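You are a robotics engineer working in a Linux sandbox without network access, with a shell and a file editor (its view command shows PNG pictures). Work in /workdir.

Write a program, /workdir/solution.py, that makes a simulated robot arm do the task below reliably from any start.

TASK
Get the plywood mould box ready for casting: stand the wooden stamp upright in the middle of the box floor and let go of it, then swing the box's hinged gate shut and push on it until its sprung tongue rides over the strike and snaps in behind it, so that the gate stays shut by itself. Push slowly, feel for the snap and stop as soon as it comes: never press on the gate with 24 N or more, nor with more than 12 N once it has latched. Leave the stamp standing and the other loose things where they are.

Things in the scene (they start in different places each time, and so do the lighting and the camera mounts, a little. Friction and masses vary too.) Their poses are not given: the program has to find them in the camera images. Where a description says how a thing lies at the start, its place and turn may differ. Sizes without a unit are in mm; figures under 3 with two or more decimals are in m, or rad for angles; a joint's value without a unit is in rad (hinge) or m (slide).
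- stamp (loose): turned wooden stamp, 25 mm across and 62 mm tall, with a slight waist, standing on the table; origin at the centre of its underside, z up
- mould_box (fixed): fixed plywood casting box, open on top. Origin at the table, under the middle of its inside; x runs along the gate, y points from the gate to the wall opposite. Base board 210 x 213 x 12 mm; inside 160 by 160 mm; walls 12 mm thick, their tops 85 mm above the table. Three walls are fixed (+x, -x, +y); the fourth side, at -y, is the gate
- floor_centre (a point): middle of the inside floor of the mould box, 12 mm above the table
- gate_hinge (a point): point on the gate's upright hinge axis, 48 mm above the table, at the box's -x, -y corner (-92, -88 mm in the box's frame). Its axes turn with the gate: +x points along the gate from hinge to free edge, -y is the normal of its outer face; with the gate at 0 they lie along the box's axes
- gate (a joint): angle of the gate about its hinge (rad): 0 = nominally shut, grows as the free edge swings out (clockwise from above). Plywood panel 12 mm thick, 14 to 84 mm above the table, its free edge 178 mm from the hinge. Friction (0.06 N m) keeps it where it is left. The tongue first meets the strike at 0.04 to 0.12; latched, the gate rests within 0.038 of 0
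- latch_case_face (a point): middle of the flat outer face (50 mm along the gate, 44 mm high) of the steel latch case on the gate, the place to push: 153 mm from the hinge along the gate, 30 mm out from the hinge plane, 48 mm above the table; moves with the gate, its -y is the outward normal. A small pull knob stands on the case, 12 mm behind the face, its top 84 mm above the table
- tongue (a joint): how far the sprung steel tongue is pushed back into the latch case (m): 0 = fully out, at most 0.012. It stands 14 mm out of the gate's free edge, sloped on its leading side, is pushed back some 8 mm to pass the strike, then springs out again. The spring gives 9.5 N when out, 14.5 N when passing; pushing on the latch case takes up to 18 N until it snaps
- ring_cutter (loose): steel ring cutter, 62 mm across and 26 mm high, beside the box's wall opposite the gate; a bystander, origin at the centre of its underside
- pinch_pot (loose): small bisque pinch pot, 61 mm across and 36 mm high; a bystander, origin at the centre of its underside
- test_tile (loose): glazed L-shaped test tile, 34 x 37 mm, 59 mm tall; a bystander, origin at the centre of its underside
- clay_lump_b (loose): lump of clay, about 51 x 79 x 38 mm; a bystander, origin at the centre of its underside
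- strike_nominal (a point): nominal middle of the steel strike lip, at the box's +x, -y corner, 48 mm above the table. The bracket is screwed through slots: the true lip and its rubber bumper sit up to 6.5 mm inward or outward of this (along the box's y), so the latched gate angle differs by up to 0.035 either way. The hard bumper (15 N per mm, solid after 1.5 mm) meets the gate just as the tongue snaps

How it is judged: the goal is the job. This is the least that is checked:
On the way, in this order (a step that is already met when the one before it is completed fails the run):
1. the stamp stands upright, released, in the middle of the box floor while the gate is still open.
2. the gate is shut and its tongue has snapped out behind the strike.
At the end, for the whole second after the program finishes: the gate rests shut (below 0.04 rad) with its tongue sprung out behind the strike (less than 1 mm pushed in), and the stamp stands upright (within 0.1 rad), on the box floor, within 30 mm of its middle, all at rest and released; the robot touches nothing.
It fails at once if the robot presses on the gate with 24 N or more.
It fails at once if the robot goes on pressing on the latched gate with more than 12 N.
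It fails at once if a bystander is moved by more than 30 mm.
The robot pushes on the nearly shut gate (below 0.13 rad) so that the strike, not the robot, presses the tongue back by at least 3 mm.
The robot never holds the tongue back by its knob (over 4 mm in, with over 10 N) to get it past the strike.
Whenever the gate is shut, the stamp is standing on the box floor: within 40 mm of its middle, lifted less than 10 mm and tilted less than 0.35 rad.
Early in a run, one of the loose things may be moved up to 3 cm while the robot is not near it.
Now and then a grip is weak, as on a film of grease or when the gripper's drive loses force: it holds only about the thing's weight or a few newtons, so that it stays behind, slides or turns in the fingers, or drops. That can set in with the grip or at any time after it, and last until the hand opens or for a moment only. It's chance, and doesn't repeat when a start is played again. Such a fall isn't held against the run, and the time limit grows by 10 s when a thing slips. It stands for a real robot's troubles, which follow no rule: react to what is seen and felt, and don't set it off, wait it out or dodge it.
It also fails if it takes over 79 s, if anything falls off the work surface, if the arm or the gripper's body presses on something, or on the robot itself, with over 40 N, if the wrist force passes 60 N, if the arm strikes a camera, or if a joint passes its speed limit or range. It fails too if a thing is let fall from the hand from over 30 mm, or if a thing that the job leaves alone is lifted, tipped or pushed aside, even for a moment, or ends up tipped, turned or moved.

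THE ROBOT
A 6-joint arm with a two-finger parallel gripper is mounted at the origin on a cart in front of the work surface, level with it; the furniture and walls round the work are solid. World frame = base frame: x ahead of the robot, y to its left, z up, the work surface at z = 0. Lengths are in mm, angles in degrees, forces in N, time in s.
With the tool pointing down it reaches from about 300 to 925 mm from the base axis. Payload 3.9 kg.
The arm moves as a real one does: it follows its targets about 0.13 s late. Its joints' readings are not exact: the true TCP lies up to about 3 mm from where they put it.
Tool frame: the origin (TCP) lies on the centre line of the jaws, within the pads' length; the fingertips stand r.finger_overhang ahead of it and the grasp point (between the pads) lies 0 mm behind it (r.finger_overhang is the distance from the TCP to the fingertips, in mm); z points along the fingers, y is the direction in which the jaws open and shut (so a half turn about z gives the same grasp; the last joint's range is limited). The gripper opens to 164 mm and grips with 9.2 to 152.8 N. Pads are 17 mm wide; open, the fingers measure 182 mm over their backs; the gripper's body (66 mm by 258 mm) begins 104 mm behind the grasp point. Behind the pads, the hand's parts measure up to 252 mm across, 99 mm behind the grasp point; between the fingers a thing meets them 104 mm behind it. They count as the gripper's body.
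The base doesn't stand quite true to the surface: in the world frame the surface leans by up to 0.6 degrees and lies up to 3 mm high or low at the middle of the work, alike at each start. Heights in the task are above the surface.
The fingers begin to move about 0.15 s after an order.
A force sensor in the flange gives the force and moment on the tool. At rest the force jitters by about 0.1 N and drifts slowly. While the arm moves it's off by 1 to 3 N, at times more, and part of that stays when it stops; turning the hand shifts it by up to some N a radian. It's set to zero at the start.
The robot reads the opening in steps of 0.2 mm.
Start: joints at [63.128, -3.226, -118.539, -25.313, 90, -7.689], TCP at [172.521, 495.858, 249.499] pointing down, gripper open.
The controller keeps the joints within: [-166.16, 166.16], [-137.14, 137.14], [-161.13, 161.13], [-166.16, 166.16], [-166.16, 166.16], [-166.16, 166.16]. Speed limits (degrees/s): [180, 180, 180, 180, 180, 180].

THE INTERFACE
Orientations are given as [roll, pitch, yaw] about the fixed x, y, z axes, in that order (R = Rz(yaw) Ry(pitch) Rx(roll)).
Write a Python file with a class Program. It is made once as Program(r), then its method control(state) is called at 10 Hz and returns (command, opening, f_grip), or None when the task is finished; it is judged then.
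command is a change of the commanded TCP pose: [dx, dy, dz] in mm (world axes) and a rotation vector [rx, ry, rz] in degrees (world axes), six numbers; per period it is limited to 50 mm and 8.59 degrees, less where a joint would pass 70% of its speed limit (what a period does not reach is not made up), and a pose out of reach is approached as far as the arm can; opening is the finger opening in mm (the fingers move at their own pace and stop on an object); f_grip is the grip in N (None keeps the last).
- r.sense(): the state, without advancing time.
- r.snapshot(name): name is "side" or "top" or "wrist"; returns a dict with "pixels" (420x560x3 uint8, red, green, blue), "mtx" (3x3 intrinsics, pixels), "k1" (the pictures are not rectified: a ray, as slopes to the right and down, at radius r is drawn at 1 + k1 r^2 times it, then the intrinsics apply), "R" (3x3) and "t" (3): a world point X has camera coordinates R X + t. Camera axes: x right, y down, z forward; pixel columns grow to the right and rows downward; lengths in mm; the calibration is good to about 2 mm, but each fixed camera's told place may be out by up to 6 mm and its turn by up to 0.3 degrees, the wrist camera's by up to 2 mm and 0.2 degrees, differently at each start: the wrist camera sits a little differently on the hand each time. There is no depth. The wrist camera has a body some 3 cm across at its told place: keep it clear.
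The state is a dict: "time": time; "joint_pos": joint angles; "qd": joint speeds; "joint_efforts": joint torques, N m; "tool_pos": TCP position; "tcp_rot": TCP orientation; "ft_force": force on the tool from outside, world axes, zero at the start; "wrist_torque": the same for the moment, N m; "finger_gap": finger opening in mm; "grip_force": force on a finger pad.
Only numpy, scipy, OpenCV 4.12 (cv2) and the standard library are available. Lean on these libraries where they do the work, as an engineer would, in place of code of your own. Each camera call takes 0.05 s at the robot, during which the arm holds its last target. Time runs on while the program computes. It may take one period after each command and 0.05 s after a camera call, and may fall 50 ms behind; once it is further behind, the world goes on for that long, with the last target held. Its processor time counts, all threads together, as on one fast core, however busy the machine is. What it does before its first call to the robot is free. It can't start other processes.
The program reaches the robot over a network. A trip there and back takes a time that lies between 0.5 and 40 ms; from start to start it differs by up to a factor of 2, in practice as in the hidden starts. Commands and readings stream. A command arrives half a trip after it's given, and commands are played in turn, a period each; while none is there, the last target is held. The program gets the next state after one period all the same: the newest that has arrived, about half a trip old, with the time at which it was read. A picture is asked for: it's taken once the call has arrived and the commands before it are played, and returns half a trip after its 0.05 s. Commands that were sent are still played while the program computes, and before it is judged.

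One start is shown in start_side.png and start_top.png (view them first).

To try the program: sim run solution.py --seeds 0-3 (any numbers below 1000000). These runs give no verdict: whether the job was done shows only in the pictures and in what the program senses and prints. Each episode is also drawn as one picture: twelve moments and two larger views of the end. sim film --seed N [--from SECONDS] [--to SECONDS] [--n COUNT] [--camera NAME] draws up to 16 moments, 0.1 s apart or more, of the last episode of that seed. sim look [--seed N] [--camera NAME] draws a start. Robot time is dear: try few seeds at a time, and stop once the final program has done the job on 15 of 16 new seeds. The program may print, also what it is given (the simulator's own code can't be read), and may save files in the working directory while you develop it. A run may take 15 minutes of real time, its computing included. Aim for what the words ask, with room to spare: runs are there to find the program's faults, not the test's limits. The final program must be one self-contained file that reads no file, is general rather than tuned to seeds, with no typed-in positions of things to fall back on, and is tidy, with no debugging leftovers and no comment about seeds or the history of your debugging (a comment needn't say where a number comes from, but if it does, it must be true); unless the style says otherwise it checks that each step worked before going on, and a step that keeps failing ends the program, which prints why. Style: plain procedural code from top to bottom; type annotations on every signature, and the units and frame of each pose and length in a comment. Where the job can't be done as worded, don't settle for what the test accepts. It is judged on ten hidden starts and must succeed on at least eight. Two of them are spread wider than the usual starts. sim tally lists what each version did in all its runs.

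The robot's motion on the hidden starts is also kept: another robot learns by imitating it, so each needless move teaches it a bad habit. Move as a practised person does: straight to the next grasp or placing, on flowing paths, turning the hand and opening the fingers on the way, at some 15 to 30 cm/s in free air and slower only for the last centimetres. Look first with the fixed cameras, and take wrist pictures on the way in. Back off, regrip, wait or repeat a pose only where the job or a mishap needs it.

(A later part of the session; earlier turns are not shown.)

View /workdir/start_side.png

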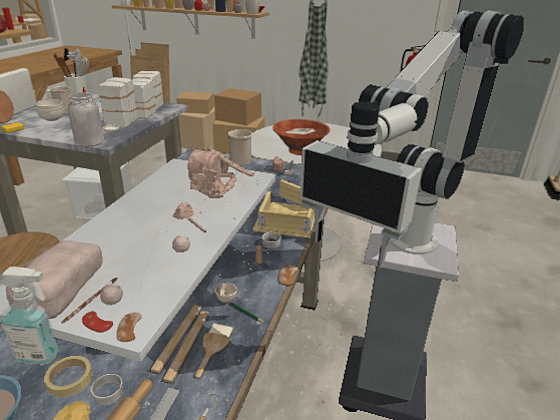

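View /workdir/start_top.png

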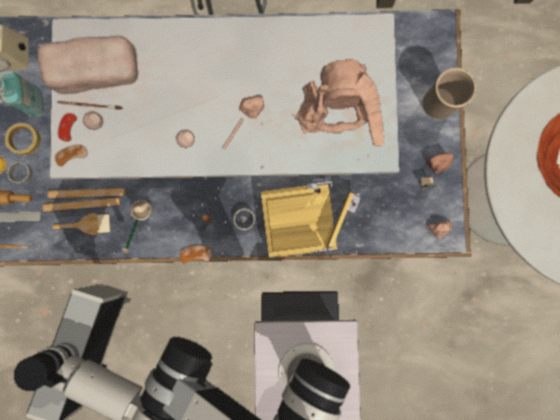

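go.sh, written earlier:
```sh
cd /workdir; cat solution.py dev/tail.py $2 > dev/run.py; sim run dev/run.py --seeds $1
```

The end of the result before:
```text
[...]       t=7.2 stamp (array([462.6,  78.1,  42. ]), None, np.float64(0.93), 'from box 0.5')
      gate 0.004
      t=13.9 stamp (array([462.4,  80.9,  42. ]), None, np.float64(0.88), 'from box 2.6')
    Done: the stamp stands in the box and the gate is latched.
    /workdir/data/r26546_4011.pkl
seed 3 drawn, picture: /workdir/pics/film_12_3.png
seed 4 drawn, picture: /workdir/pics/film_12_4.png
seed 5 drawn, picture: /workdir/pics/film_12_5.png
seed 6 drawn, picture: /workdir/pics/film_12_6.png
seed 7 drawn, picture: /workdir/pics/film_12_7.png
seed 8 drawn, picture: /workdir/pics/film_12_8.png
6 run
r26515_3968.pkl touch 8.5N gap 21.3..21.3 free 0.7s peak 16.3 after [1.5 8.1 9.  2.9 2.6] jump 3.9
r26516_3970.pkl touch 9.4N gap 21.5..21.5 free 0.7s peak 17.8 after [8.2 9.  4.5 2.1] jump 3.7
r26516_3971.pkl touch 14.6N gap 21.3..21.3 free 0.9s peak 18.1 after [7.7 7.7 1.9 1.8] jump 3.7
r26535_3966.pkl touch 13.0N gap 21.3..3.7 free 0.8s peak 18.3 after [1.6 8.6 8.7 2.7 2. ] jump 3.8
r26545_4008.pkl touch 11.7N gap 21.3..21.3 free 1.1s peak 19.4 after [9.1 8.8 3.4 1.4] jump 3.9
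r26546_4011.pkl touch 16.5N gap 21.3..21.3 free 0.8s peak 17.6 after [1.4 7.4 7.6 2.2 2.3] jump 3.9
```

```bash
cd /workdir; python3 dev/plot.py data/r26535_3966.pkl 1.4 6.6
cat > dev/pv.py <<'E'
from off import *
ims=[]
for f in sys.argv[1:]:
    log,pics=pickle.load(open(f,'rb'))
    for t,c,sc in pics:
        g,h,b,m,hd=pickle.loads(sc);sc=S.Scene(g,h,b,S.Stamp(m,hd),None,None)
        p=S.to_picture(c,g,250 if len(c['pixels']) and c['k1']<0 else 420);s=S.find_stamp(p,sc,250)
        im=c['pixels'][:270].copy()
        for o in S.contours(S.stamp_mask(p,h)): im[o[:,1].clip(0,269),o[:,0]]=(0,255,0)
        for o in S.contours(S.plywood_mask(p,h)): im[o[:,1].clip(0,269),o[:,0]]=(0,0,255)
        if s: draw(p,S.stamp_solids(s),im,1)
        cv2.putText(im,'%.1f'%t,(5,266),0,.5,(255,255,255));ims.append(im)
while len(ims)%3: ims.append(ims[0]*0)
cv2.imwrite('dev/o.png',np.vstack([np.hstack(ims[i:i+3]) for i in range(0,len(ims),3)])[...,::-1])
E
python3 dev/pv.py data/r26535_3966.pkl data/r26546_4011.pkl data/r26516_3970.pkl
```

View /workdir/dev/o.png

```text
 1.48 move/pick_up           [460.2 422.2 180.1] [-34.3   8.3  11.8] v277 [ 0.3 -0.4 -0.5] 52.1 0
 1.57 move/pick_up           [478.8 418.1 171.4] [-29.    6.5  12.1] v260 [-0.4 -0.5  0.1] 52.1 0
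 1.68 move/pick_up           [492.4 415.4 162.6] [-22.3   4.4  12.2] v225 [ 0.6 -0.5 -0.1] 52.1 0
 1.84 move/pick_up           [503.2 414.2 152.2] [-12.9   1.2  10.9] v142 [-1.2 -1.2  0.2] 52.1 0
 1.94 move/pick_up           [507.4 415.7 139.7] [-8.3 -0.6 16.4] v114 [ 0.6 -1.3  0.9] 52.1 0
 2.04 move/pick_up           [505.5 420.3 123.2] [-0.4 -4.2 21.4] v129 [ 0.1 -0.8  0. ] 52.1 0
 2.14 move/pick_up           [502.7 424.6 100.8] [ 4.7 -5.3 29.6] v148 [-0.1 -0.6  1.7] 52.1 0
 2.31 move/pick_up           [504.  425.4  89.2] [ 0.3 -1.6 14.8] v162 [-0.9 -0.2 -1.3] 52.1 0
 2.41 move/pick_up           [510.8 422.6  80.9] [-5.4  2.6 13.8] v 95 [-1.4  0.5  0.7] 52.1 0
 2.51 move/pick_up           [518.1 419.1  73.3] [-9.4  4.9 11.8] v103 [-1.5  0.3 -0.2] 52.1 0
 2.61 move/pick_up           [522.2 417.2  60.1] [-7.5  3.7 15.8] v113 [-0.3  0.2  0.1] 52.1 0
 2.71 move/pick_up           [523.2 416.7  50. ] [-3.1  2.  15.3] v121 [-0.2 -0.3 -1. ] 52.1 0
 2.81 pick_up/place_stamp    [523.4 416.6  43. ] [-0.2  1.2 12.2] v106 [ 0.3 -0.3 -0.6] 52.1 0
 2.91 hold/close_on_stamp    [523.4 416.6  43. ] [0.3 0.7 4.2] v 81 [-0.8 -0.1 -2.4] 50.3 0
 3.01 hold/close_on_stamp    [523.4 416.6  43. ] [0.2 0.5 1.2] v 29 [-0.5 -0.2 -1.1] 38.2 0
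 3.11 hold/close_on_stamp    [523.4 416.6  43. ] [0.4 0.6 0.9] v  4 [-0.2  0.2 -0.7] 23.7 0
 3.21 hold/close_on_stamp    [523.4 416.6  43. ] [0.4 0.6 0.9] v  0 [-0.5  0.1 -0.5] 21.0 15
 3.31 move/put_in_box        [523.4 416.6  46.6] [ 0.4  0.7 -2.7] v  0 [-0.4  0.4  0.3] 21.3 6
 3.41 move/put_in_box        [523.3 416.1  57. ] [ -0.4   0.5 -11.6] v 19 [-0.4 -0.1 -1.9] 21.7 1
 3.51 move/put_in_box        [523.  413.7  74.3] [ -0.7   2.1 -21.2] v 77 [-0.7  0.5 -2.6] 21.0 1
 3.61 move/put_in_box        [522.  406.3  97.4] [  0.4   7.6 -29.3] v152 [-0.8  1.3 -2.5] 19.5 0
 3.71 move/put_in_box        [520.3 393.  118.9] [  1.8  15.3 -30.2] v212 [-1.3  1.5 -1.8] 3.7 0
 3.81 move/find_again        [519.5 387.5 133.7] [  2.6  11.7 -22.7] v242 [0.2 0.3 0.9] 0.4 0
 3.91 move/find_again        [519.7 388.4 145.6] [  1.3   3.2 -17.5] v186 [-0.6 -0.4  0.1] 2.2 0
 4.01 move/find_again        [520.1 388.3 153.1] [ -0.1   0.8 -12.7] v127 [-0.4 -0.6  0.2] 14.3 0
 4.11 move/find_again        [520.5 380.7 158.1] [-0.4  7.4 -8.3] v 94 [-0.5  1.2  0.3] 28.9 0
 4.21 move/find_again        [520.8 370.5 159.8] [ 0.  12.9 -3.5] v 81 [-0.   1.7  0.2] 43.6 0
 4.31 move/find_again        [521.  364.6 160. ] [ 0.7 10.6 -0.1] v 90 [-0.4 -0.3  0. ] 51.0 0
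 4.41 move/find_again        [521. 363. 160.] [0.5 4.9 0.4] v 72 [-0.6 -0.3 -0.5] 51.9 0
 4.51 hold/find_again        [521. 363. 160.] [0.1 1.4 0.2] v 36 [-0.8 -0.1 -0.1] 52.1 0
 4.61 hold/find_again        [521. 363. 160.] [0.1 0.5 0.2] v  9 [-0.5  0.2 -0.2] 52.1 0
 4.78 hold/find_again        [521. 363. 160.] [0.1 0.3 0.4] v  1 [-0.9  0.6 -0.6] 52.1 0
 4.88 hold/find_again        [521. 363. 160.] [0.1 0.4 0.4] v  1 [-0.7  0.9 -0.4] 52.1 0
 5.04 move/pick_up           [521.2 365.6 157.6] [ 0.2 -2.1  2.9] v  1 [-1.   0.4 -0.3] 52.1 0
 5.14 move/pick_up           [521.5 373.1 150.2] [-0.  -8.1  8.5] v 23 [-0.6 -1.   0.8] 52.1 0
 5.24 move/pick_up           [522.  385.3 137.8] [ -0.3 -14.6  15. ] v 83 [-0.4 -1.6  1.4] 52.1 0
 5.34 move/pick_up           [522.6 399.9 121.5] [ -0.3 -18.6  20.8] v149 [-0.8 -0.8  0.7] 52.1 0
 5.51 move/pick_up           [523.1 411.5 104. ] [ -0.8 -13.2  18.6] v156 [-1.  -1.  -0.1] 52.1 0
 5.61 move/pick_up           [523.4 415.5  86.1] [ 0.2 -8.  24.2] v153 [-0.1  0.6  1.1] 52.1 0
 5.71 move/pick_up           [523.5 416.4  68.7] [ 0.9 -2.5 25.4] v174 [-0.4  1.8  1.3] 52.1 0
 5.81 move/pick_up           [523.5 416.7  55.7] [ 1.1 -0.2 21.4] v172 [-0.5  0.5 -0.5] 52.1 0
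 5.91 move/pick_up           [523.5 416.8  47.3] [ 0.9  0.5 15.3] v146 [-1.6  0.4 -1.6] 52.1 0
 6.01 pick_up/place_stamp    [523.5 416.8  43. ] [0.7 0.6 9.3] v103 [-1.2  0.4 -1.4] 52.1 0
 6.11 hold/close_on_stamp    [523.5 416.8  43. ] [0.5 0.5 3.3] v 60 [-0.6  0.2 -0.7] 50.3 0
 6.21 hold/close_on_stamp    [523.5 416.8  43. ] [0.5 0.5 1.3] v 19 [-0.6 -0.3 -0. ] 38.2 0
 6.31 hold/close_on_stamp    [523.5 416.8  43. ] [0.6 0.5 1.1] v  3 [-0.5  0.1  0.5] 23.7 0
 6.41 hold/close_on_stamp    [523.5 416.8  43. ] [0.5 0.6 1. ] v  1 [-0.2  0.3  0.8] 21.0 15
 6.51 move/put_in_box        [523.5 416.8  46.6] [ 0.5  0.6 -2.6] v  0 [-0.   0.4  1.1] 21.0 15
```

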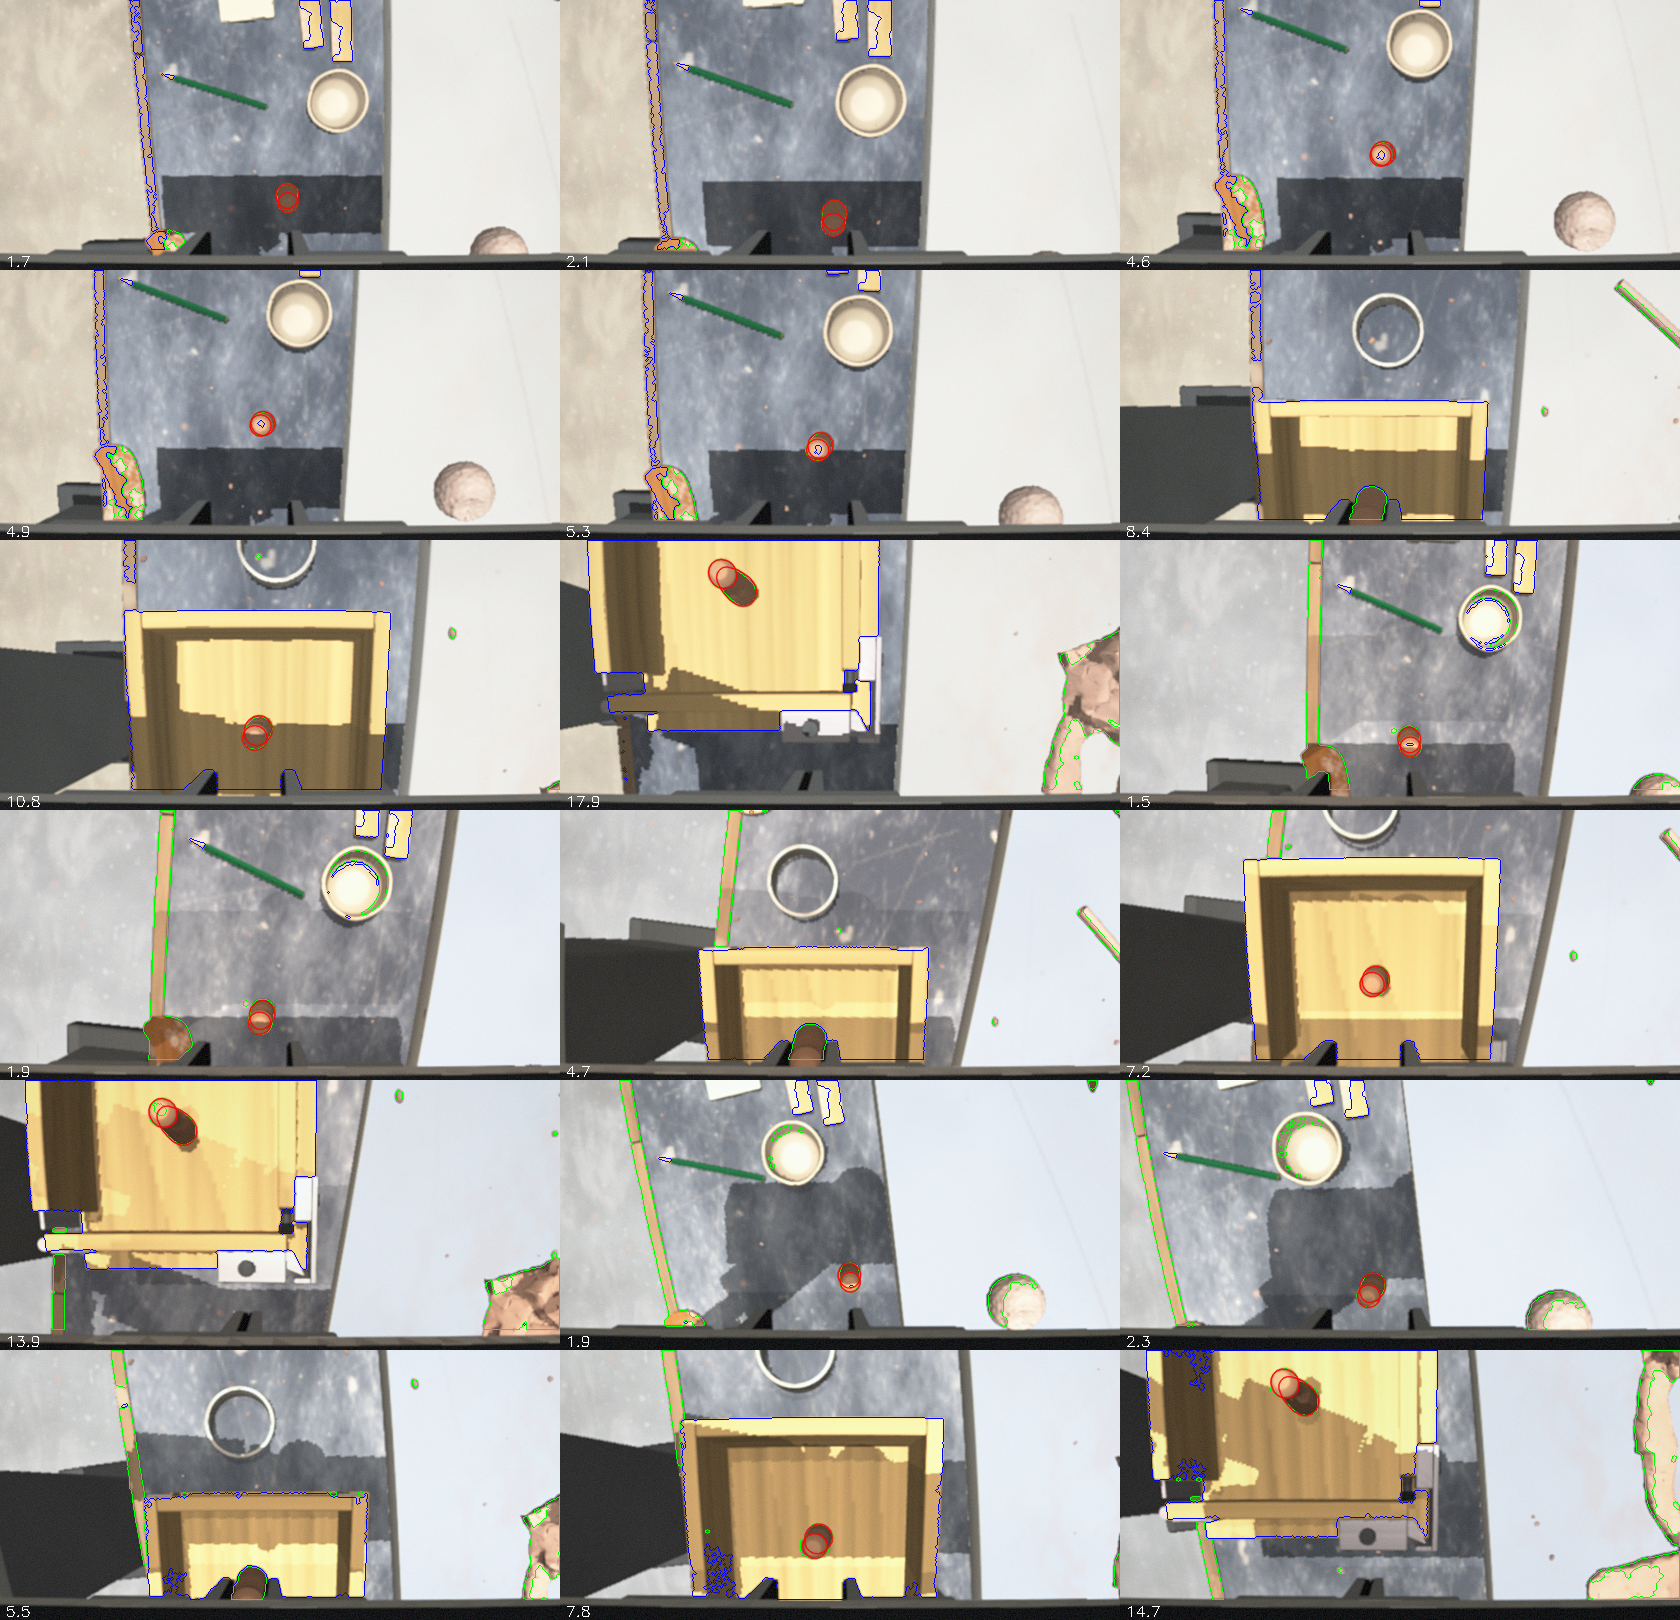

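```bash
cd /workdir; cat > dev/ed.py <<'E'
s=open('/workdir/solution.py').read()
def rep(a,b):
    global s
    assert s.count(a)==1,(s.count(a),a)
    s=s.replace(a,b)
def between(a,b,new):
    global s
    i=s.index(a);j=s.index(b,i);s=s[:i]+new+s[j:]
def save(): open('/workdir/solution.py','w').write(s)
E
PYTHONPATH=dev python3 - <<'E'
from ed import *
between('def stamp_mask','def contours','''def stamp_mask(picture: Picture, split_hue: float) -> Array:
    """The pixels with the stamp's colour, and the highlights that they enclose."""
    wood = ((picture.red > 0.11) & (picture.hue > -10) & (picture.hue < split_hue)).astype(np.uint8)
    small = [outline for outline in contours(wood) if len(outline) < 400]
    return opened(cv2.drawContours(wood, small, -1, 1, cv2.FILLED), 5)


''')
rep("split_hue = (float(np.median(top.hue[patch > 0])) + STAMP_HUE) / 2","split_hue = min((float(np.median(top.hue[patch > 0])) + STAMP_HUE) / 2, SPLIT_HUE)")
rep("plywood_mask(top, STAMP_HUE + 15)","plywood_mask(top, SPLIT_HUE - 4)")
rep("MIN_MATCH =","SPLIT_HUE = 53.0            # degrees: the plywood is yellower than this, except in reddish light\nMIN_MATCH =")
rep("for outline in contours(stamp_mask(top, split_hue)):","for outline in contours(opened(top_mask, 5)):")
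between("    seen = False\n    if apart(arm.pos, grasp())","    if not seen or scene.stamp.heading",'''    if apart(arm.pos, grasp()) > 150:
        # Coming in a little behind keeps the gripper's body from hiding the stamp.
        behind = at_height(grasp(), 190) - 12 * level(yaw)
        yield from move(arm, fast(behind) + descent(), rot, until=lambda: arm.pos[2] < 165)
        look_for_stamp(arm, scene, 60)
    expected = grasp()
    yield from move(arm, descent(), rot, until=lambda: arm.pos[2] < grasp()[2] + 80)
    seen = look_for_stamp(arm, scene, 60)
    if seen and scene.stamp.heading is None and apart(grasp(), expected) > 8:
        # The stamp has been moved: line up again before the fingers pass its head.
        yield from move(arm, fast(grasp() + 60 * UP - 5 * level(yaw)), rot)
        seen = look_for_stamp(arm, scene, 60)
''')
save()
E
OMP_NUM_THREADS=1 python3 dev/off3.py | awk '{gsub(/[][]/," "); if($3<m||!m)m=$3; if($8>x)x=$8} END{print m,x}'
cat > dev/off4.py <<'E'
from off import *
log,pics=pickle.load(open('data/ex1.pkl','rb'))
sc=S.survey(arm(pics[0][2]))
for tag,st,d in pics:
    if tag in('low','above'):
        p=S.take_picture(arm(d),sc,'wrist');s=S.find_stamp(p,sc,60);print(tag,s,S.match(p,S.stamp_mask(p,sc.split_hue),S.stamp_solids(s)))
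E
python3 dev/off4.py
mk(){ cat > dev/$1.py <<E
_H={'n':0}
def HOOK(arm,names):
    if _H['n']==0 and 'put_in_box' in names and ($2): _H['n']=1
    if 0<_H['n']<4:
        arm.opening=27.0 if _H['n']<3 else 0.0; _H['n']+=1
E
}
mk hA "arm.pos[2]>110"; mk hB "arm.pos[1]<130"
rm data/r*; bash dev/go.sh 9-10 dev/hA.py;  bash dev/go.sh 11-12 dev/hB.py
```

```text
0.49 0.28
above Stamp(middle=array([473.2 , 327.35,  30.  ]), heading=None) 0.9072164948453608
low Stamp(middle=array([473.84, 327.99,  30.  ]), heading=None) 0.9454022988505747
seed 9: ran (40.49 s)
  peaks (forces smoothed over 0.04 s; joint_speed as a share of its limit): {'wrist_N': 28.72, 'joint_speed': 0.55}
  printed:
      box [478.573, 29.807, -0.094, 0.752]
      survey stamp [522.2 323.5  30. ] split 53
      t=1.8 stamp (array([535.4, 328.9,  30. ]), None, np.float64(0.93), 'from box 304.5')
      t=2.2 stamp (array([534.5, 329.6,  30. ]), None, np.float64(0.95), 'from box 304.9')
    The stamp slipped out of the fingers; looking for it again.
      t=4.8 stamp (array([486.1, 275.6,  11.2]), np.float64(3.4233137217388365), np.float64(0.94), 'from box 245.9')
      t=5.1 stamp (array([486.1, 275.2,  11.2]), np.float64(3.420284653782198), np.float64(0.94), 'from box 245.6')
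      t=15.8 stamp (array([524.3, 322.1,  11.2]), np.float64(4.564580312167213), np.float64(0.94), 'from box 295.9')
      t=16.0 stamp (array([524.5, 322.2,  11.2]), np.float64(4.566278247107681), np.float64(0.94), 'from box 296.0')
      t=26.8 stamp (array([526.3, 318.7,  30. ]), None, np.float64(0.93), 'from box 292.8')
      t=27.1 stamp (array([526.2, 318.6,  30. ]), None, np.float64(0.93), 'from box 292.7')
      t=27.5 stamp (array([526.2, 318.8,  30. ]), None, np.float64(0.94), 'from box 292.9')
      box [475.098, 27.93, -0.091, 0.752]
      t=32.7 stamp (array([474.7,  27.2,  42. ]), None, np.float64(0.85), 'from box 0.9')
      gate 0.036
      t=39.1 stamp None
    Stopped: the gate is latched, but the stamp is not seen standing in its place.
    /workdir/data/r26702_4135.pkl
seed 10: ran (39.63 s)
  peaks (forces smoothed over 0.04 s; joint_speed as a share of its limit): {'wrist_N': 19.73, 'joint_speed': 0.61}
  printed:
      box [450.709, 60.114, -0.051, 0.762]
      survey stamp [507.8 383.1  30. ] split 52
      t=1.7 stamp (array([507. , 379.5,  30. ]), None, np.float64(0.91), 'from box 324.4')
      t=2.1 stamp (array([506.9, 380.1,  30. ]), None, np.float64(0.92), 'from box 324.9')
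    The stamp slipped out of the fingers; looking for it again.
      t=4.8 stamp (array([542.9, 297.1,  11.2]), np.float64(5.526475380547529), np.float64(0.94), 'from box 254.3')
      t=5.0 stamp (array([542.9, 296.9,  11.2]), np.float64(5.525662174254264), np.float64(0.94), 'from box 254.1')
      t=15.1 stamp (array([502.8, 355.3,  11.2]), np.float64(4.536015437394957), np.float64(0.97), 'from box 299.8')
      t=25.6 stamp (array([501.3, 350.8,  30. ]), None, np.float64(0.91), 'from box 295.1')
      t=25.9 stamp (array([501.2, 350.7,  30. ]), None, np.float64(0.92), 'from box 295.0')
      t=26.4 stamp (array([500.9, 350.4,  30. ]), None, np.float64(0.92), 'from box 294.6')
      box [453.113, 56.391, -0.038, 0.762]
      t=31.5 stamp (array([453.1,  55.9,  42. ]), None, np.float64(0.94), 'from box 0.5')
      gate 0.012
      t=38.3 stamp (array([453. ,  57.5,  42. ]), None, np.float64(0.95), 'from box 1.1')
    Done: the stamp stands in the box and the gate is latched.
    /workdir/data/r26694_4136.pkl
seed 9 drawn, picture: /workdir/pics/film_14_9.png
seed 10 drawn, picture: /workdir/pics/film_14_10.png
2 run
seed 11: ran (43.12 s)
  peaks (forces smoothed over 0.04 s; joint_speed as a share of its limit): {'wrist_N': 30.38, 'joint_speed': 0.53}
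  printed:
      box [446.045, 13.798, -0.231, 0.783]
      survey stamp [462.4 388.9  30. ] split 53
      t=1.5 stamp (array([474.5, 388. ,  30. ]), None, np.float64(0.91), 'from box 375.3')
      t=1.9 stamp (array([473.1, 389. ,  30. ]), None, np.float64(0.9), 'from box 376.2')
    The stamp slipped out of the fingers; looking for it again.
      t=5.6 stamp (array([465. ,  26. ,  23.2]), np.float64(4.007808765510781), np.float64(0.96), 'from box 22.5')
      t=5.9 stamp (array([470.7,  21.2,  23.2]), np.float64(3.984959035271755), np.float64(0.97), 'from box 25.7')
      t=6.2 stamp (array([465.3,  25.7,  23.2]), np.float64(4.008722337925738), np.float64(0.97), 'from box 22.7')
      t=6.4 stamp (array([463. ,  27.6,  23.2]), np.float64(4.01946307536243), np.float64(0.97), 'from box 21.9')
      t=6.7 stamp (array([459.1,  30.5,  23.2]), np.float64(4.0395298937537385), np.float64(0.97), 'from box 21.2')
      t=7.0 stamp (array([455.4,  33.4,  23.2]), np.float64(4.057168899748151), np.float64(0.97), 'from box 21.7')
      t=7.2 stamp (array([459. ,  30.8,  23.2]), np.float64(4.039922878183364), np.float64(0.97), 'from box 21.4')
      t=7.5 stamp (array([455.5,  33.3,  23.2]), np.float64(4.051802056125805), np.float64(0.97), 'from box 21.7')
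      t=7.8 stamp (array([458.1,  31.4,  23.2]), np.float64(4.0417952986922545), np.float64(0.97), 'from box 21.3')
      t=8.0 stamp (array([458.1,  31.3,  23.2]), np.float64(4.04382249423827), np.float64(0.98), 'from box 21.3')
      t=17.5 stamp (array([459.8, 312.2,  11.2]), np.float64(4.658551155426368), np.float64(0.95), 'from box 298.7')
      t=27.8 stamp (array([462.3, 306.7,  30. ]), None, np.float64(0.93), 'from box 293.3')
      t=28.1 stamp (array([462.3, 306.7,  30. ]), None, np.float64(0.94), 'from box 293.4')
      t=28.6 stamp (array([462.5, 307.4,  30. ]), None, np.float64(0.95), 'from box 294.0')
      box [457.569, 12.747, -0.239, 0.783]
      t=33.7 stamp (array([457.1,   9.6,  42. ]), None, np.float64(0.95), 'from box 3.1')
      gate -0.036
      t=41.8 stamp (array([458.3,  13.4,  42. ]), None, np.float64(0.94), 'from box 1.0')
    Done: the stamp stands in the box and the gate is latched.
    /workdir/data/r26775_4172.pkl
seed 12: ran (40.32 s, 0.05 s of it while the program computed)
  peaks (forces smoothed over 0.04 s; joint_speed as a share of its limit): {'wrist_N': 32.01, 'joint_speed': 0.56}
  printed:
      box [469.11, 0.993, -0.192, 0.835]
      survey stamp [558.3 453.8  30. ] split 53
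      t=1.9 stamp (array([557.1, 450.7,  30. ]), None, np.float64(0.93), 'from box 458.2')
      t=2.2 stamp (array([556.7, 450.7,  30. ]), None, np.float64(0.93), 'from box 458.1')
    The stamp slipped out of the fingers; looking for it again.
      t=6.3 stamp (array([477.7,  27. ,  23.2]), np.float64(4.603837750438082), np.float64(0.92), 'from box 27.4')
      t=6.6 stamp (array([479.6,  26.9,  23.2]), np.float64(4.594800049454371), np.float64(0.93), 'from box 27.9')
      t=15.9 stamp (array([526.4, 295.7,  11.2]), np.float64(4.503466477898442), np.float64(0.94), 'from box 300.2')
      t=26.6 stamp (array([525.6, 290.9,  30. ]), None, np.float64(0.89), 'from box 295.3')
      t=26.9 stamp (array([525.6, 290.7,  30. ]), None, np.float64(0.88), 'from box 295.2')
      t=27.3 stamp (array([525.6, 290.8,  30. ]), None, np.float64(0.9), 'from box 295.3')
      box [470.182, -2.46, -0.186, 0.835]
      t=32.5 stamp (array([470.1,  -2.8,  42. ]), None, np.float64(0.95), 'from box 0.3')
      gate 0.040
      t=38.9 stamp (array([4.699e+02, 3.000e-01, 4.200e+01]), None, np.float64(0.91), 'from box 2.8')
    Done: the stamp stands in the box and the gate is latched.
    /workdir/data/r26767_4173.pkl
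seed 11 drawn, picture: /workdir/pics/film_16_11.png
seed 12 drawn, picture: /workdir/pics/film_16_12.png
2 run
```

```bash
cd /workdir; python3 dev/pv.py data/r26702_4135.pkl; python3 dev/summ.py data/r*; python3 dev/plot.py data/r26767_4173.pkl 6.5 27 | awk 'NR%2==0'
```

View /workdir/dev/o.png

View /workdir/pics/film_14_9.png

```text
r26694_4136.pkl touch 9.7N gap 21.3..11.9 free 0.8s peak 15.6 after [1.1 6.7 6.5 0.8 2.4] jump 3.8
r26702_4135.pkl touch 13.6N gap 21.3..11.9 free 0.5s peak 16.2 after [7.1 7.5 2.9 2. ] jump 3.1
r26767_4173.pkl touch 15.5N gap 21.0..13.2 free 0.5s peak 16.5 after [7.  7.8 3.8 1.6] jump 3.1
r26775_4172.pkl touch 16.1N gap 21.3..11.9 free 1.2s peak 18.8 after [1.1 7.8 8.  2.2 1.5] jump 3.9
 6.74 move/grip_lying        [466.1 -16.  157.9] [-0.7 -2.3  2.5] v  0 [-0.7 -1.1  0.2] 52.1 0
 6.94 move/grip_lying        [472.7   4.8 142. ] [ -3.3 -15.1  13.2] v 81 [-0.4 -1.2  1.6] 41.7 0
 7.14 move/grip_lying        [478.3  22.6 128.3] [ -2.9 -11.8  10. ] v139 [-0.9 -0.1 -0.1] 39.9 0
 7.34 move/grip_lying        [479.6  26.9 125. ] [-0.5 -2.5  2.7] v 67 [-0.1 -0.4 -0.1] 39.9 0
 7.54 move/touch_down        [479.6  26.9 111.1] [ 0.6  0.2 11.3] v 34 [-0.1 -0.4  1.7] 39.9 0
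 7.74 move/touch_down        [479.6  26.9  91.4] [ 0.4  0.3 14.1] v 95 [-0.6 -0.5  0.7] 39.9 0
 7.94 move/touch_down        [479.6  26.9  72.3] [ 0.4  0.3 13.7] v 96 [-0.4 -0.2  0.8] 39.9 0
 8.14 move/touch_down        [479.6  26.9  54.5] [ 0.4  0.3 12.8] v 92 [-0.7 -0.8  0.3] 39.9 0
 8.34 move/touch_down        [479.6  26.9  38.5] [ 0.3  0.3 11.5] v 85 [-0.8 -0.3  0.1] 39.9 0
 8.54 move/touch_down        [479.6  26.9  27.4] [0.3 0.3 7.6] v 71 [-0.2 -0.1 -0.2] 39.9 0
 8.74 touch_down/grip_lying  [479.6  26.9  26.5] [0.2 0.3 1.5] v 19 [-0.2  0.3  0.3] 39.9 0
 8.94 touch_down/grip_lying  [479.6  26.9  25.5] [0.4 0.4 1.4] v  5 [-0.5  0.1  0.6] 39.9 0
 9.14 touch_down/grip_lying  [479.6  26.9  26.6] [ 0.4  0.4 -0. ] v  0 [-17.1   0.3  29.3] 39.9 14
 9.34 hold/close_on_stamp    [479.6  26.9  28.1] [-0.8  0.5 -1. ] v 10 [-0.5 -0.1  0.5] 39.9 0
 9.54 hold/close_on_stamp    [479.6  26.9  28.1] [-0.3  0.5  0. ] v  5 [-0.2 -0.4  0.4] 26.3 0
 9.74 move/bring_to_clearing [479.6  26.9  31.6] [-0.1  0.4 -3. ] v  3 [-0.4 -0.3 -0.6] 21.9 15
 9.94 move/bring_to_clearing [479.6  26.9  59.6] [ -0.2   0.5 -20.1] v 81 [-0.8 -0.2 -1.9] 21.9 15
10.14 move/bring_to_clearing [479.6  26.9  98.8] [  0.5   0.4 -25.6] v191 [-0.2 -0.6 -0.6] 21.9 15
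10.34 move/bring_to_clearing [479.6  26.9 120.5] [  0.7   0.4 -13.9] v148 [-0.6 -0.2  0.7] 21.9 15
10.54 move/bring_to_clearing [479.6  26.9 125. ] [ 0.5  0.4 -2.1] v 59 [-0.8 -0.3  0.7] 21.9 15
10.74 move/bring_to_clearing [482.2  41.4 125. ] [ -1.9 -11.    0.4] v 30 [-1.6 -2.9 -0.2] 21.9 15
10.94 move/bring_to_clearing [489.6  83.6 125. ] [ -4.8 -29.7   0.8] v153 [-1.4 -1.8 -0.2] 21.9 15
11.14 move/bring_to_clearing [499.4 138.7 125. ] [ -6.  -37.9   0.9] v260 [-0.  -1.4  0.1] 21.9 15
11.34 move/bring_to_clearing [509.1 193.8 125. ] [ -6.  -38.4   0.9] v279 [-0.8 -0.4 -1.1] 21.9 15
11.54 move/bring_to_clearing [518.1 244.5 125. ] [ -5.4 -34.4   0.9] v274 [-0.1 -0.2  0. ] 21.9 15
11.74 move/bring_to_clearing [524.  278.1 125. ] [ -3.7 -22.7   0.9] v210 [-0.9  1.2  0.1] 21.9 15
11.94 move/bring_to_clearing [526.8 293.9 125. ] [ -1.7 -10.2   0.7] v121 [-0.4  0.9  0.2] 21.9 15
12.14 move/touch_down        [527.1 295.3 120. ] [-0.1 -0.9  5.1] v 34 [-0.2 -0.   1. ] 21.9 15
12.34 move/touch_down        [527.1 295.3  89.1] [ 1.4  0.8 23.7] v 93 [-0.5  0.   1.4] 21.9 15
12.54 move/touch_down        [527.1 295.3  48.5] [ 1.3  0.7 27.9] v203 [-0.3  0.5  0.4] 21.9 15
12.74 move/touch_down        [527.1 295.3  25.5] [ 0.6  0.4 15.9] v154 [-1.   0.5 -0.7] 21.9 15
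12.94 move/touch_down        [527.1 295.3  20.1] [0.4 0.3 3.8] v 65 [-0.9  0.  -0.9] 21.9 15
13.14 touch_down/bring_to_cl [527.1 295.3  19.1] [0.5 0.5 1.6] v  8 [-1.1  0.4  0.2] 21.9 15
13.34 touch_down/bring_to_cl [527.1 295.3  18.1] [0.3 0.5 1.4] v  6 [-0.7  0.5  0.1] 21.9 15
13.54 touch_down/bring_to_cl [527.1 295.3  17.1] [0.2 0.4 1.3] v  6 [-1.  -0.2  0.2] 21.9 15
13.74 touch_down/bring_to_cl [527.1 295.3  16.1] [0.2 0.4 1.2] v  5 [-0.7 -0.2  0.6] 21.9 15
13.94 touch_down/bring_to_cl [527.1 295.3  15.1] [0.2 0.4 1.2] v  6 [-0.4  0.3  0.6] 21.9 15
14.14 touch_down/bring_to_cl [527.1 295.3  14.1] [0.2 0.4 1.2] v  5 [-0.2 -0.2  0.6] 21.9 15
14.34 touch_down/bring_to_cl [527.1 295.3  14.9] [ 0.5  0.4 -0. ] v  2 [-4.1 -1.4  8. ] 21.9 15
14.54 hold/let_go            [527.1 295.3  14.9] [ 0.3  0.4 -0.1] v  2 [-0.6 -0.2  0.5] 23.7 0
14.74 move/find_again        [527.1 295.3  18.4] [-0.1  0.2 -3.3] v  4 [-0.1  0.3  0.1] 43.0 0
14.94 move/find_again        [527.  294.9  46.4] [ -1.    0.2 -20.8] v 80 [-0.3 -0.9 -2.4] 51.2 0
15.14 move/find_again        [526.4 291.8  98. ] [ -0.3   3.1 -36. ] v214 [-1.3  0.6 -1.1] 52.1 0
15.34 move/find_again        [524.9 284.  139. ] [  1.    6.8 -27.5] v242 [-0.8  0.7  0.3] 52.1 0
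15.54 move/find_again        [522.5 271.6 158.5] [  1.5  10.  -12.3] v158 [-0.2  0.2  1.3] 52.1 0
15.74 move/find_again        [521.4 265.9 160. ] [ 1.4  4.4 -0. ] v 69 [-0.6 -0.6  0.7] 52.1 0
15.94 hold/find_again        [521.4 265.9 160. ] [0.3 0.7 0.4] v  9 [-0.7 -0.2 -0.4] 52.1 0
16.21 move/grip_lying        [521.8 268.4 157. ] [-0.3 -1.7  2.5] v  9 [0.2 1.2 1.4] 50.3 0
16.41 move/grip_lying        [523.1 276.1 148. ] [-0.1 -4.6  6.6] v 43 [0.1 0.9 1.4] 40.1 0
16.61 move/grip_lying        [524.7 285.8 136.6] [ 0.5 -5.4  6.5] v 79 [-0.8  0.6  1.1] 39.9 0
16.81 move/grip_lying        [525.8 292.2 129.1] [ 0.6 -3.9  4.3] v 56 [-1.2 -1.  -1.2] 39.9 0
17.01 move/grip_lying        [526.3 295.3 125.4] [ 0.2 -2.3  2.5] v 30 [-0.7 -0.5 -1.3] 39.9 0
17.21 move/touch_down        [526.4 295.7 121. ] [ 0.5 -0.5  4.8] v 10 [-0.3  0.3  0.4] 39.9 0
17.41 move/touch_down        [526.4 295.7 101.5] [ 0.4 -0.  13.7] v 75 [-0.9  0.9  0.9] 39.9 0
17.61 move/touch_down        [526.4 295.7  81.9] [-0.3 -0.  13.6] v 99 [-0.3  0.9 -0.4] 39.9 0
17.81 move/touch_down        [526.4 295.7  63. ] [-0.3 -0.  13.2] v 96 [-0.7  0.2 -0. ] 39.9 0
18.01 move/touch_down        [526.4 295.7  45.3] [-0.4 -0.  12.3] v 91 [-0.4  0.3  0.7] 39.9 0
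18.21 move/touch_down        [526.4 295.7  29.5] [-0.3 -0.  11.1] v 83 [-1.   0.9  0.2] 39.9 0
18.41 move/touch_down        [526.4 295.7  18.4] [-0.   0.2  7.4] v 70 [-0.   0.5 -0. ] 39.9 0
18.61 touch_down/grip_lying  [526.4 295.7  17.5] [0.1 0.3 1.4] v 19 [-0.4 -0.3  0. ] 39.9 0
18.81 touch_down/grip_lying  [526.4 295.7  16.5] [0.2 0.4 1.3] v  5 [0.1 0.3 0.3] 39.9 0
19.01 touch_down/grip_lying  [526.4 295.7  15.5] [0.2 0.4 1.3] v  5 [0.3 0.6 0.4] 39.9 0
19.21 touch_down/grip_lying  [526.4 295.7  16.3] [ 0.3  0.5 -0.2] v  2 [-0.7 -0.5  2.7] 39.9 1
19.41 hold/close_on_stamp    [526.4 295.7  17.8] [ 0.7  0.5 -0.2] v 12 [0.  1.  0.3] 39.9 0
19.61 hold/close_on_stamp    [526.4 295.7  17.8] [0.4 0.5 0.5] v  2 [-0.5  1.  -0.3] 26.3 0
19.81 move/stand_up          [526.4 295.7  21.3] [ 0.2  0.4 -2.8] v  2 [ 0.1  0.4 -1.4] 22.1 15
20.01 move/stand_up          [526.4 295.7  40.2] [  0.2   0.3 -11.7] v 74 [-0.3  1.  -1.6] 22.1 15
20.21 move/stand_up          [526.4 295.7  45. ] [ 0.5  0.4 -2. ] v 58 [0.4 0.9 0.3] 22.1 15
20.41 move/stand_up          [526.4 295.7  45.2] [ 0.1  0.2 -0. ] v  3 [-0.5  0.3 -0.8] 22.1 15
20.61 move/stand_up          [526.4 295.7  45.5] [-0.7  0.2 -1. ] v  3 [-0.4 -0.2 -1.4] 22.1 15
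20.81 move/stand_up          [526.4 295.7  46.1] [-0.6  0.4 -2.1] v  3 [-0.5 -0.8 -1.1] 22.1 15
21.01 move/stand_up          [526.4 295.7  46.8] [-0.5  0.4 -3.2] v  2 [-0.4  0.3  0.4] 22.1 15
21.21 move/stand_up          [526.4 295.7  47.6] [-0.5  0.2 -3.6] v  3 [-0.7 -0.1  1. ] 22.1 15
21.41 move/stand_up          [526.4 295.7  48.3] [-0.3  0.2 -2.1] v 13 [-0.6  1.3  1. ] 22.1 15
21.61 move/stand_up          [526.4 295.7  48.9] [-0.5  0.2 -1.1] v  8 [-0.7 -0.4  0.2] 22.1 15
21.81 move/stand_up          [526.4 295.7  49.4] [-0.8  0.2 -0.3] v  6 [-0.5  0.3  0.2] 22.1 15
22.01 move/stand_up          [526.4 295.7  49.7] [-1.   0.   0.1] v  4 [-0.4  0.6 -0.2] 22.1 15
22.21 move/stand_up          [526.4 295.7  49.9] [-0.5  0.1  0.5] v  6 [-0.8 -0.1  0.4] 22.1 15
22.41 move/stand_up          [526.4 295.7  50. ] [0.  0.3 0.7] v  2 [-0.8  0.3  0.2] 22.1 15
22.61 move/touch_down        [526.4 295.7  46.6] [0.1 0.2 3.8] v  2 [-0.7 -0.4  0.9] 22.1 15
22.81 move/touch_down        [526.4 295.7  35.3] [0.9 0.8 8.4] v 48 [-0.5 -0.3  1.2] 22.1 15
23.01 touch_down/stand_up    [526.4 295.7  33.5] [0.2 0.3 1.8] v 29 [-0.7 -0.2  0.9] 22.1 15
23.21 touch_down/stand_up    [526.4 295.7  32.5] [0.3 0.4 1.3] v  5 [-1.  -0.3  1.1] 22.1 15
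23.41 touch_down/stand_up    [526.4 295.7  31.5] [0.3 0.4 1.2] v  6 [-0.6 -0.5  1. ] 22.1 15
23.61 touch_down/stand_up    [526.4 295.7  30.5] [0.2 0.4 1.2] v  5 [-0.4 -0.4  1. ] 22.1 15
23.81 touch_down/stand_up    [526.4 295.7  29.5] [0.3 0.4 1.2] v  5 [-0.2  0.1  0.7] 22.1 15
24.01 touch_down/stand_up    [526.4 295.7  28.5] [0.3 0.3 1.4] v  3 [-1.9 -0.4  6.3] 22.1 15
24.21 hold/let_go            [526.4 295.7  29.9] [ 0.3  0.4 -0. ] v  0 [-3.2 -0.4  8.9] 22.1 15
24.41 hold/let_go            [526.4 295.7  29.9] [ 0.3  0.3 -0.1] v  0 [0.2 0.1 1.4] 36.0 0
24.61 move/stand_up          [527.6 301.2  42.7] [ -1.5  -4.9 -10.7] v 22 [-0.5 -1.  -0.1] 44.1 0
24.81 move/stand_up          [530.5 314.9  74.2] [ -1.9  -9.2 -21.2] v146 [-1.2  0.2  0.5] 44.1 0
25.01 move/stand_up          [532.2 323.2  93.2] [ -0.7  -5.1 -12.3] v141 [-0.4  0.   1.6] 44.1 0
25.21 move/stand_up          [532.6 324.7  96.7] [ 0.1 -0.6 -1.9] v 54 [-0.3  0.   1. ] 44.1 0
25.41 move/find_again        [532.5 324.4 105. ] [-0.3  1.2 -6.4] v 22 [ 0.   0.7 -1.4] 45.8 0
25.61 move/find_again        [531.5 319.6 128.6] [  0.6   5.3 -17. ] v 85 [-0.   1.6 -0.6] 51.9 0
25.81 move/find_again        [528.2 303.5 150. ] [  3.2  13.1 -13.9] v137 [-0.8  1.1  1.8] 52.1 0
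26.01 move/find_again        [524.  282.4 158.6] [ 4.1 15.4 -4.9] v129 [-0.6 -1.1  1.5] 52.1 0
26.21 move/find_again        [521.3 269.4 160. ] [2.5 9.5 0.1] v 90 [-0.5 -2.   0.5] 52.1 0
26.41 move/find_again        [520.7 266.2 160. ] [0.8 2.9 0.8] v 38 [-0.7 -0.5 -0.5] 52.1 0
26.61 hold/find_again        [520.7 266.2 160. ] [0.2 0.8 0.5] v  5 [-0.4  0.3  0.5] 52.1 0
26.88 hold/find_again        [520.7 266.2 160. ] [0.2 0.5 0.5] v  0 [-0.7  0.2  0.4] 52.1 0
```

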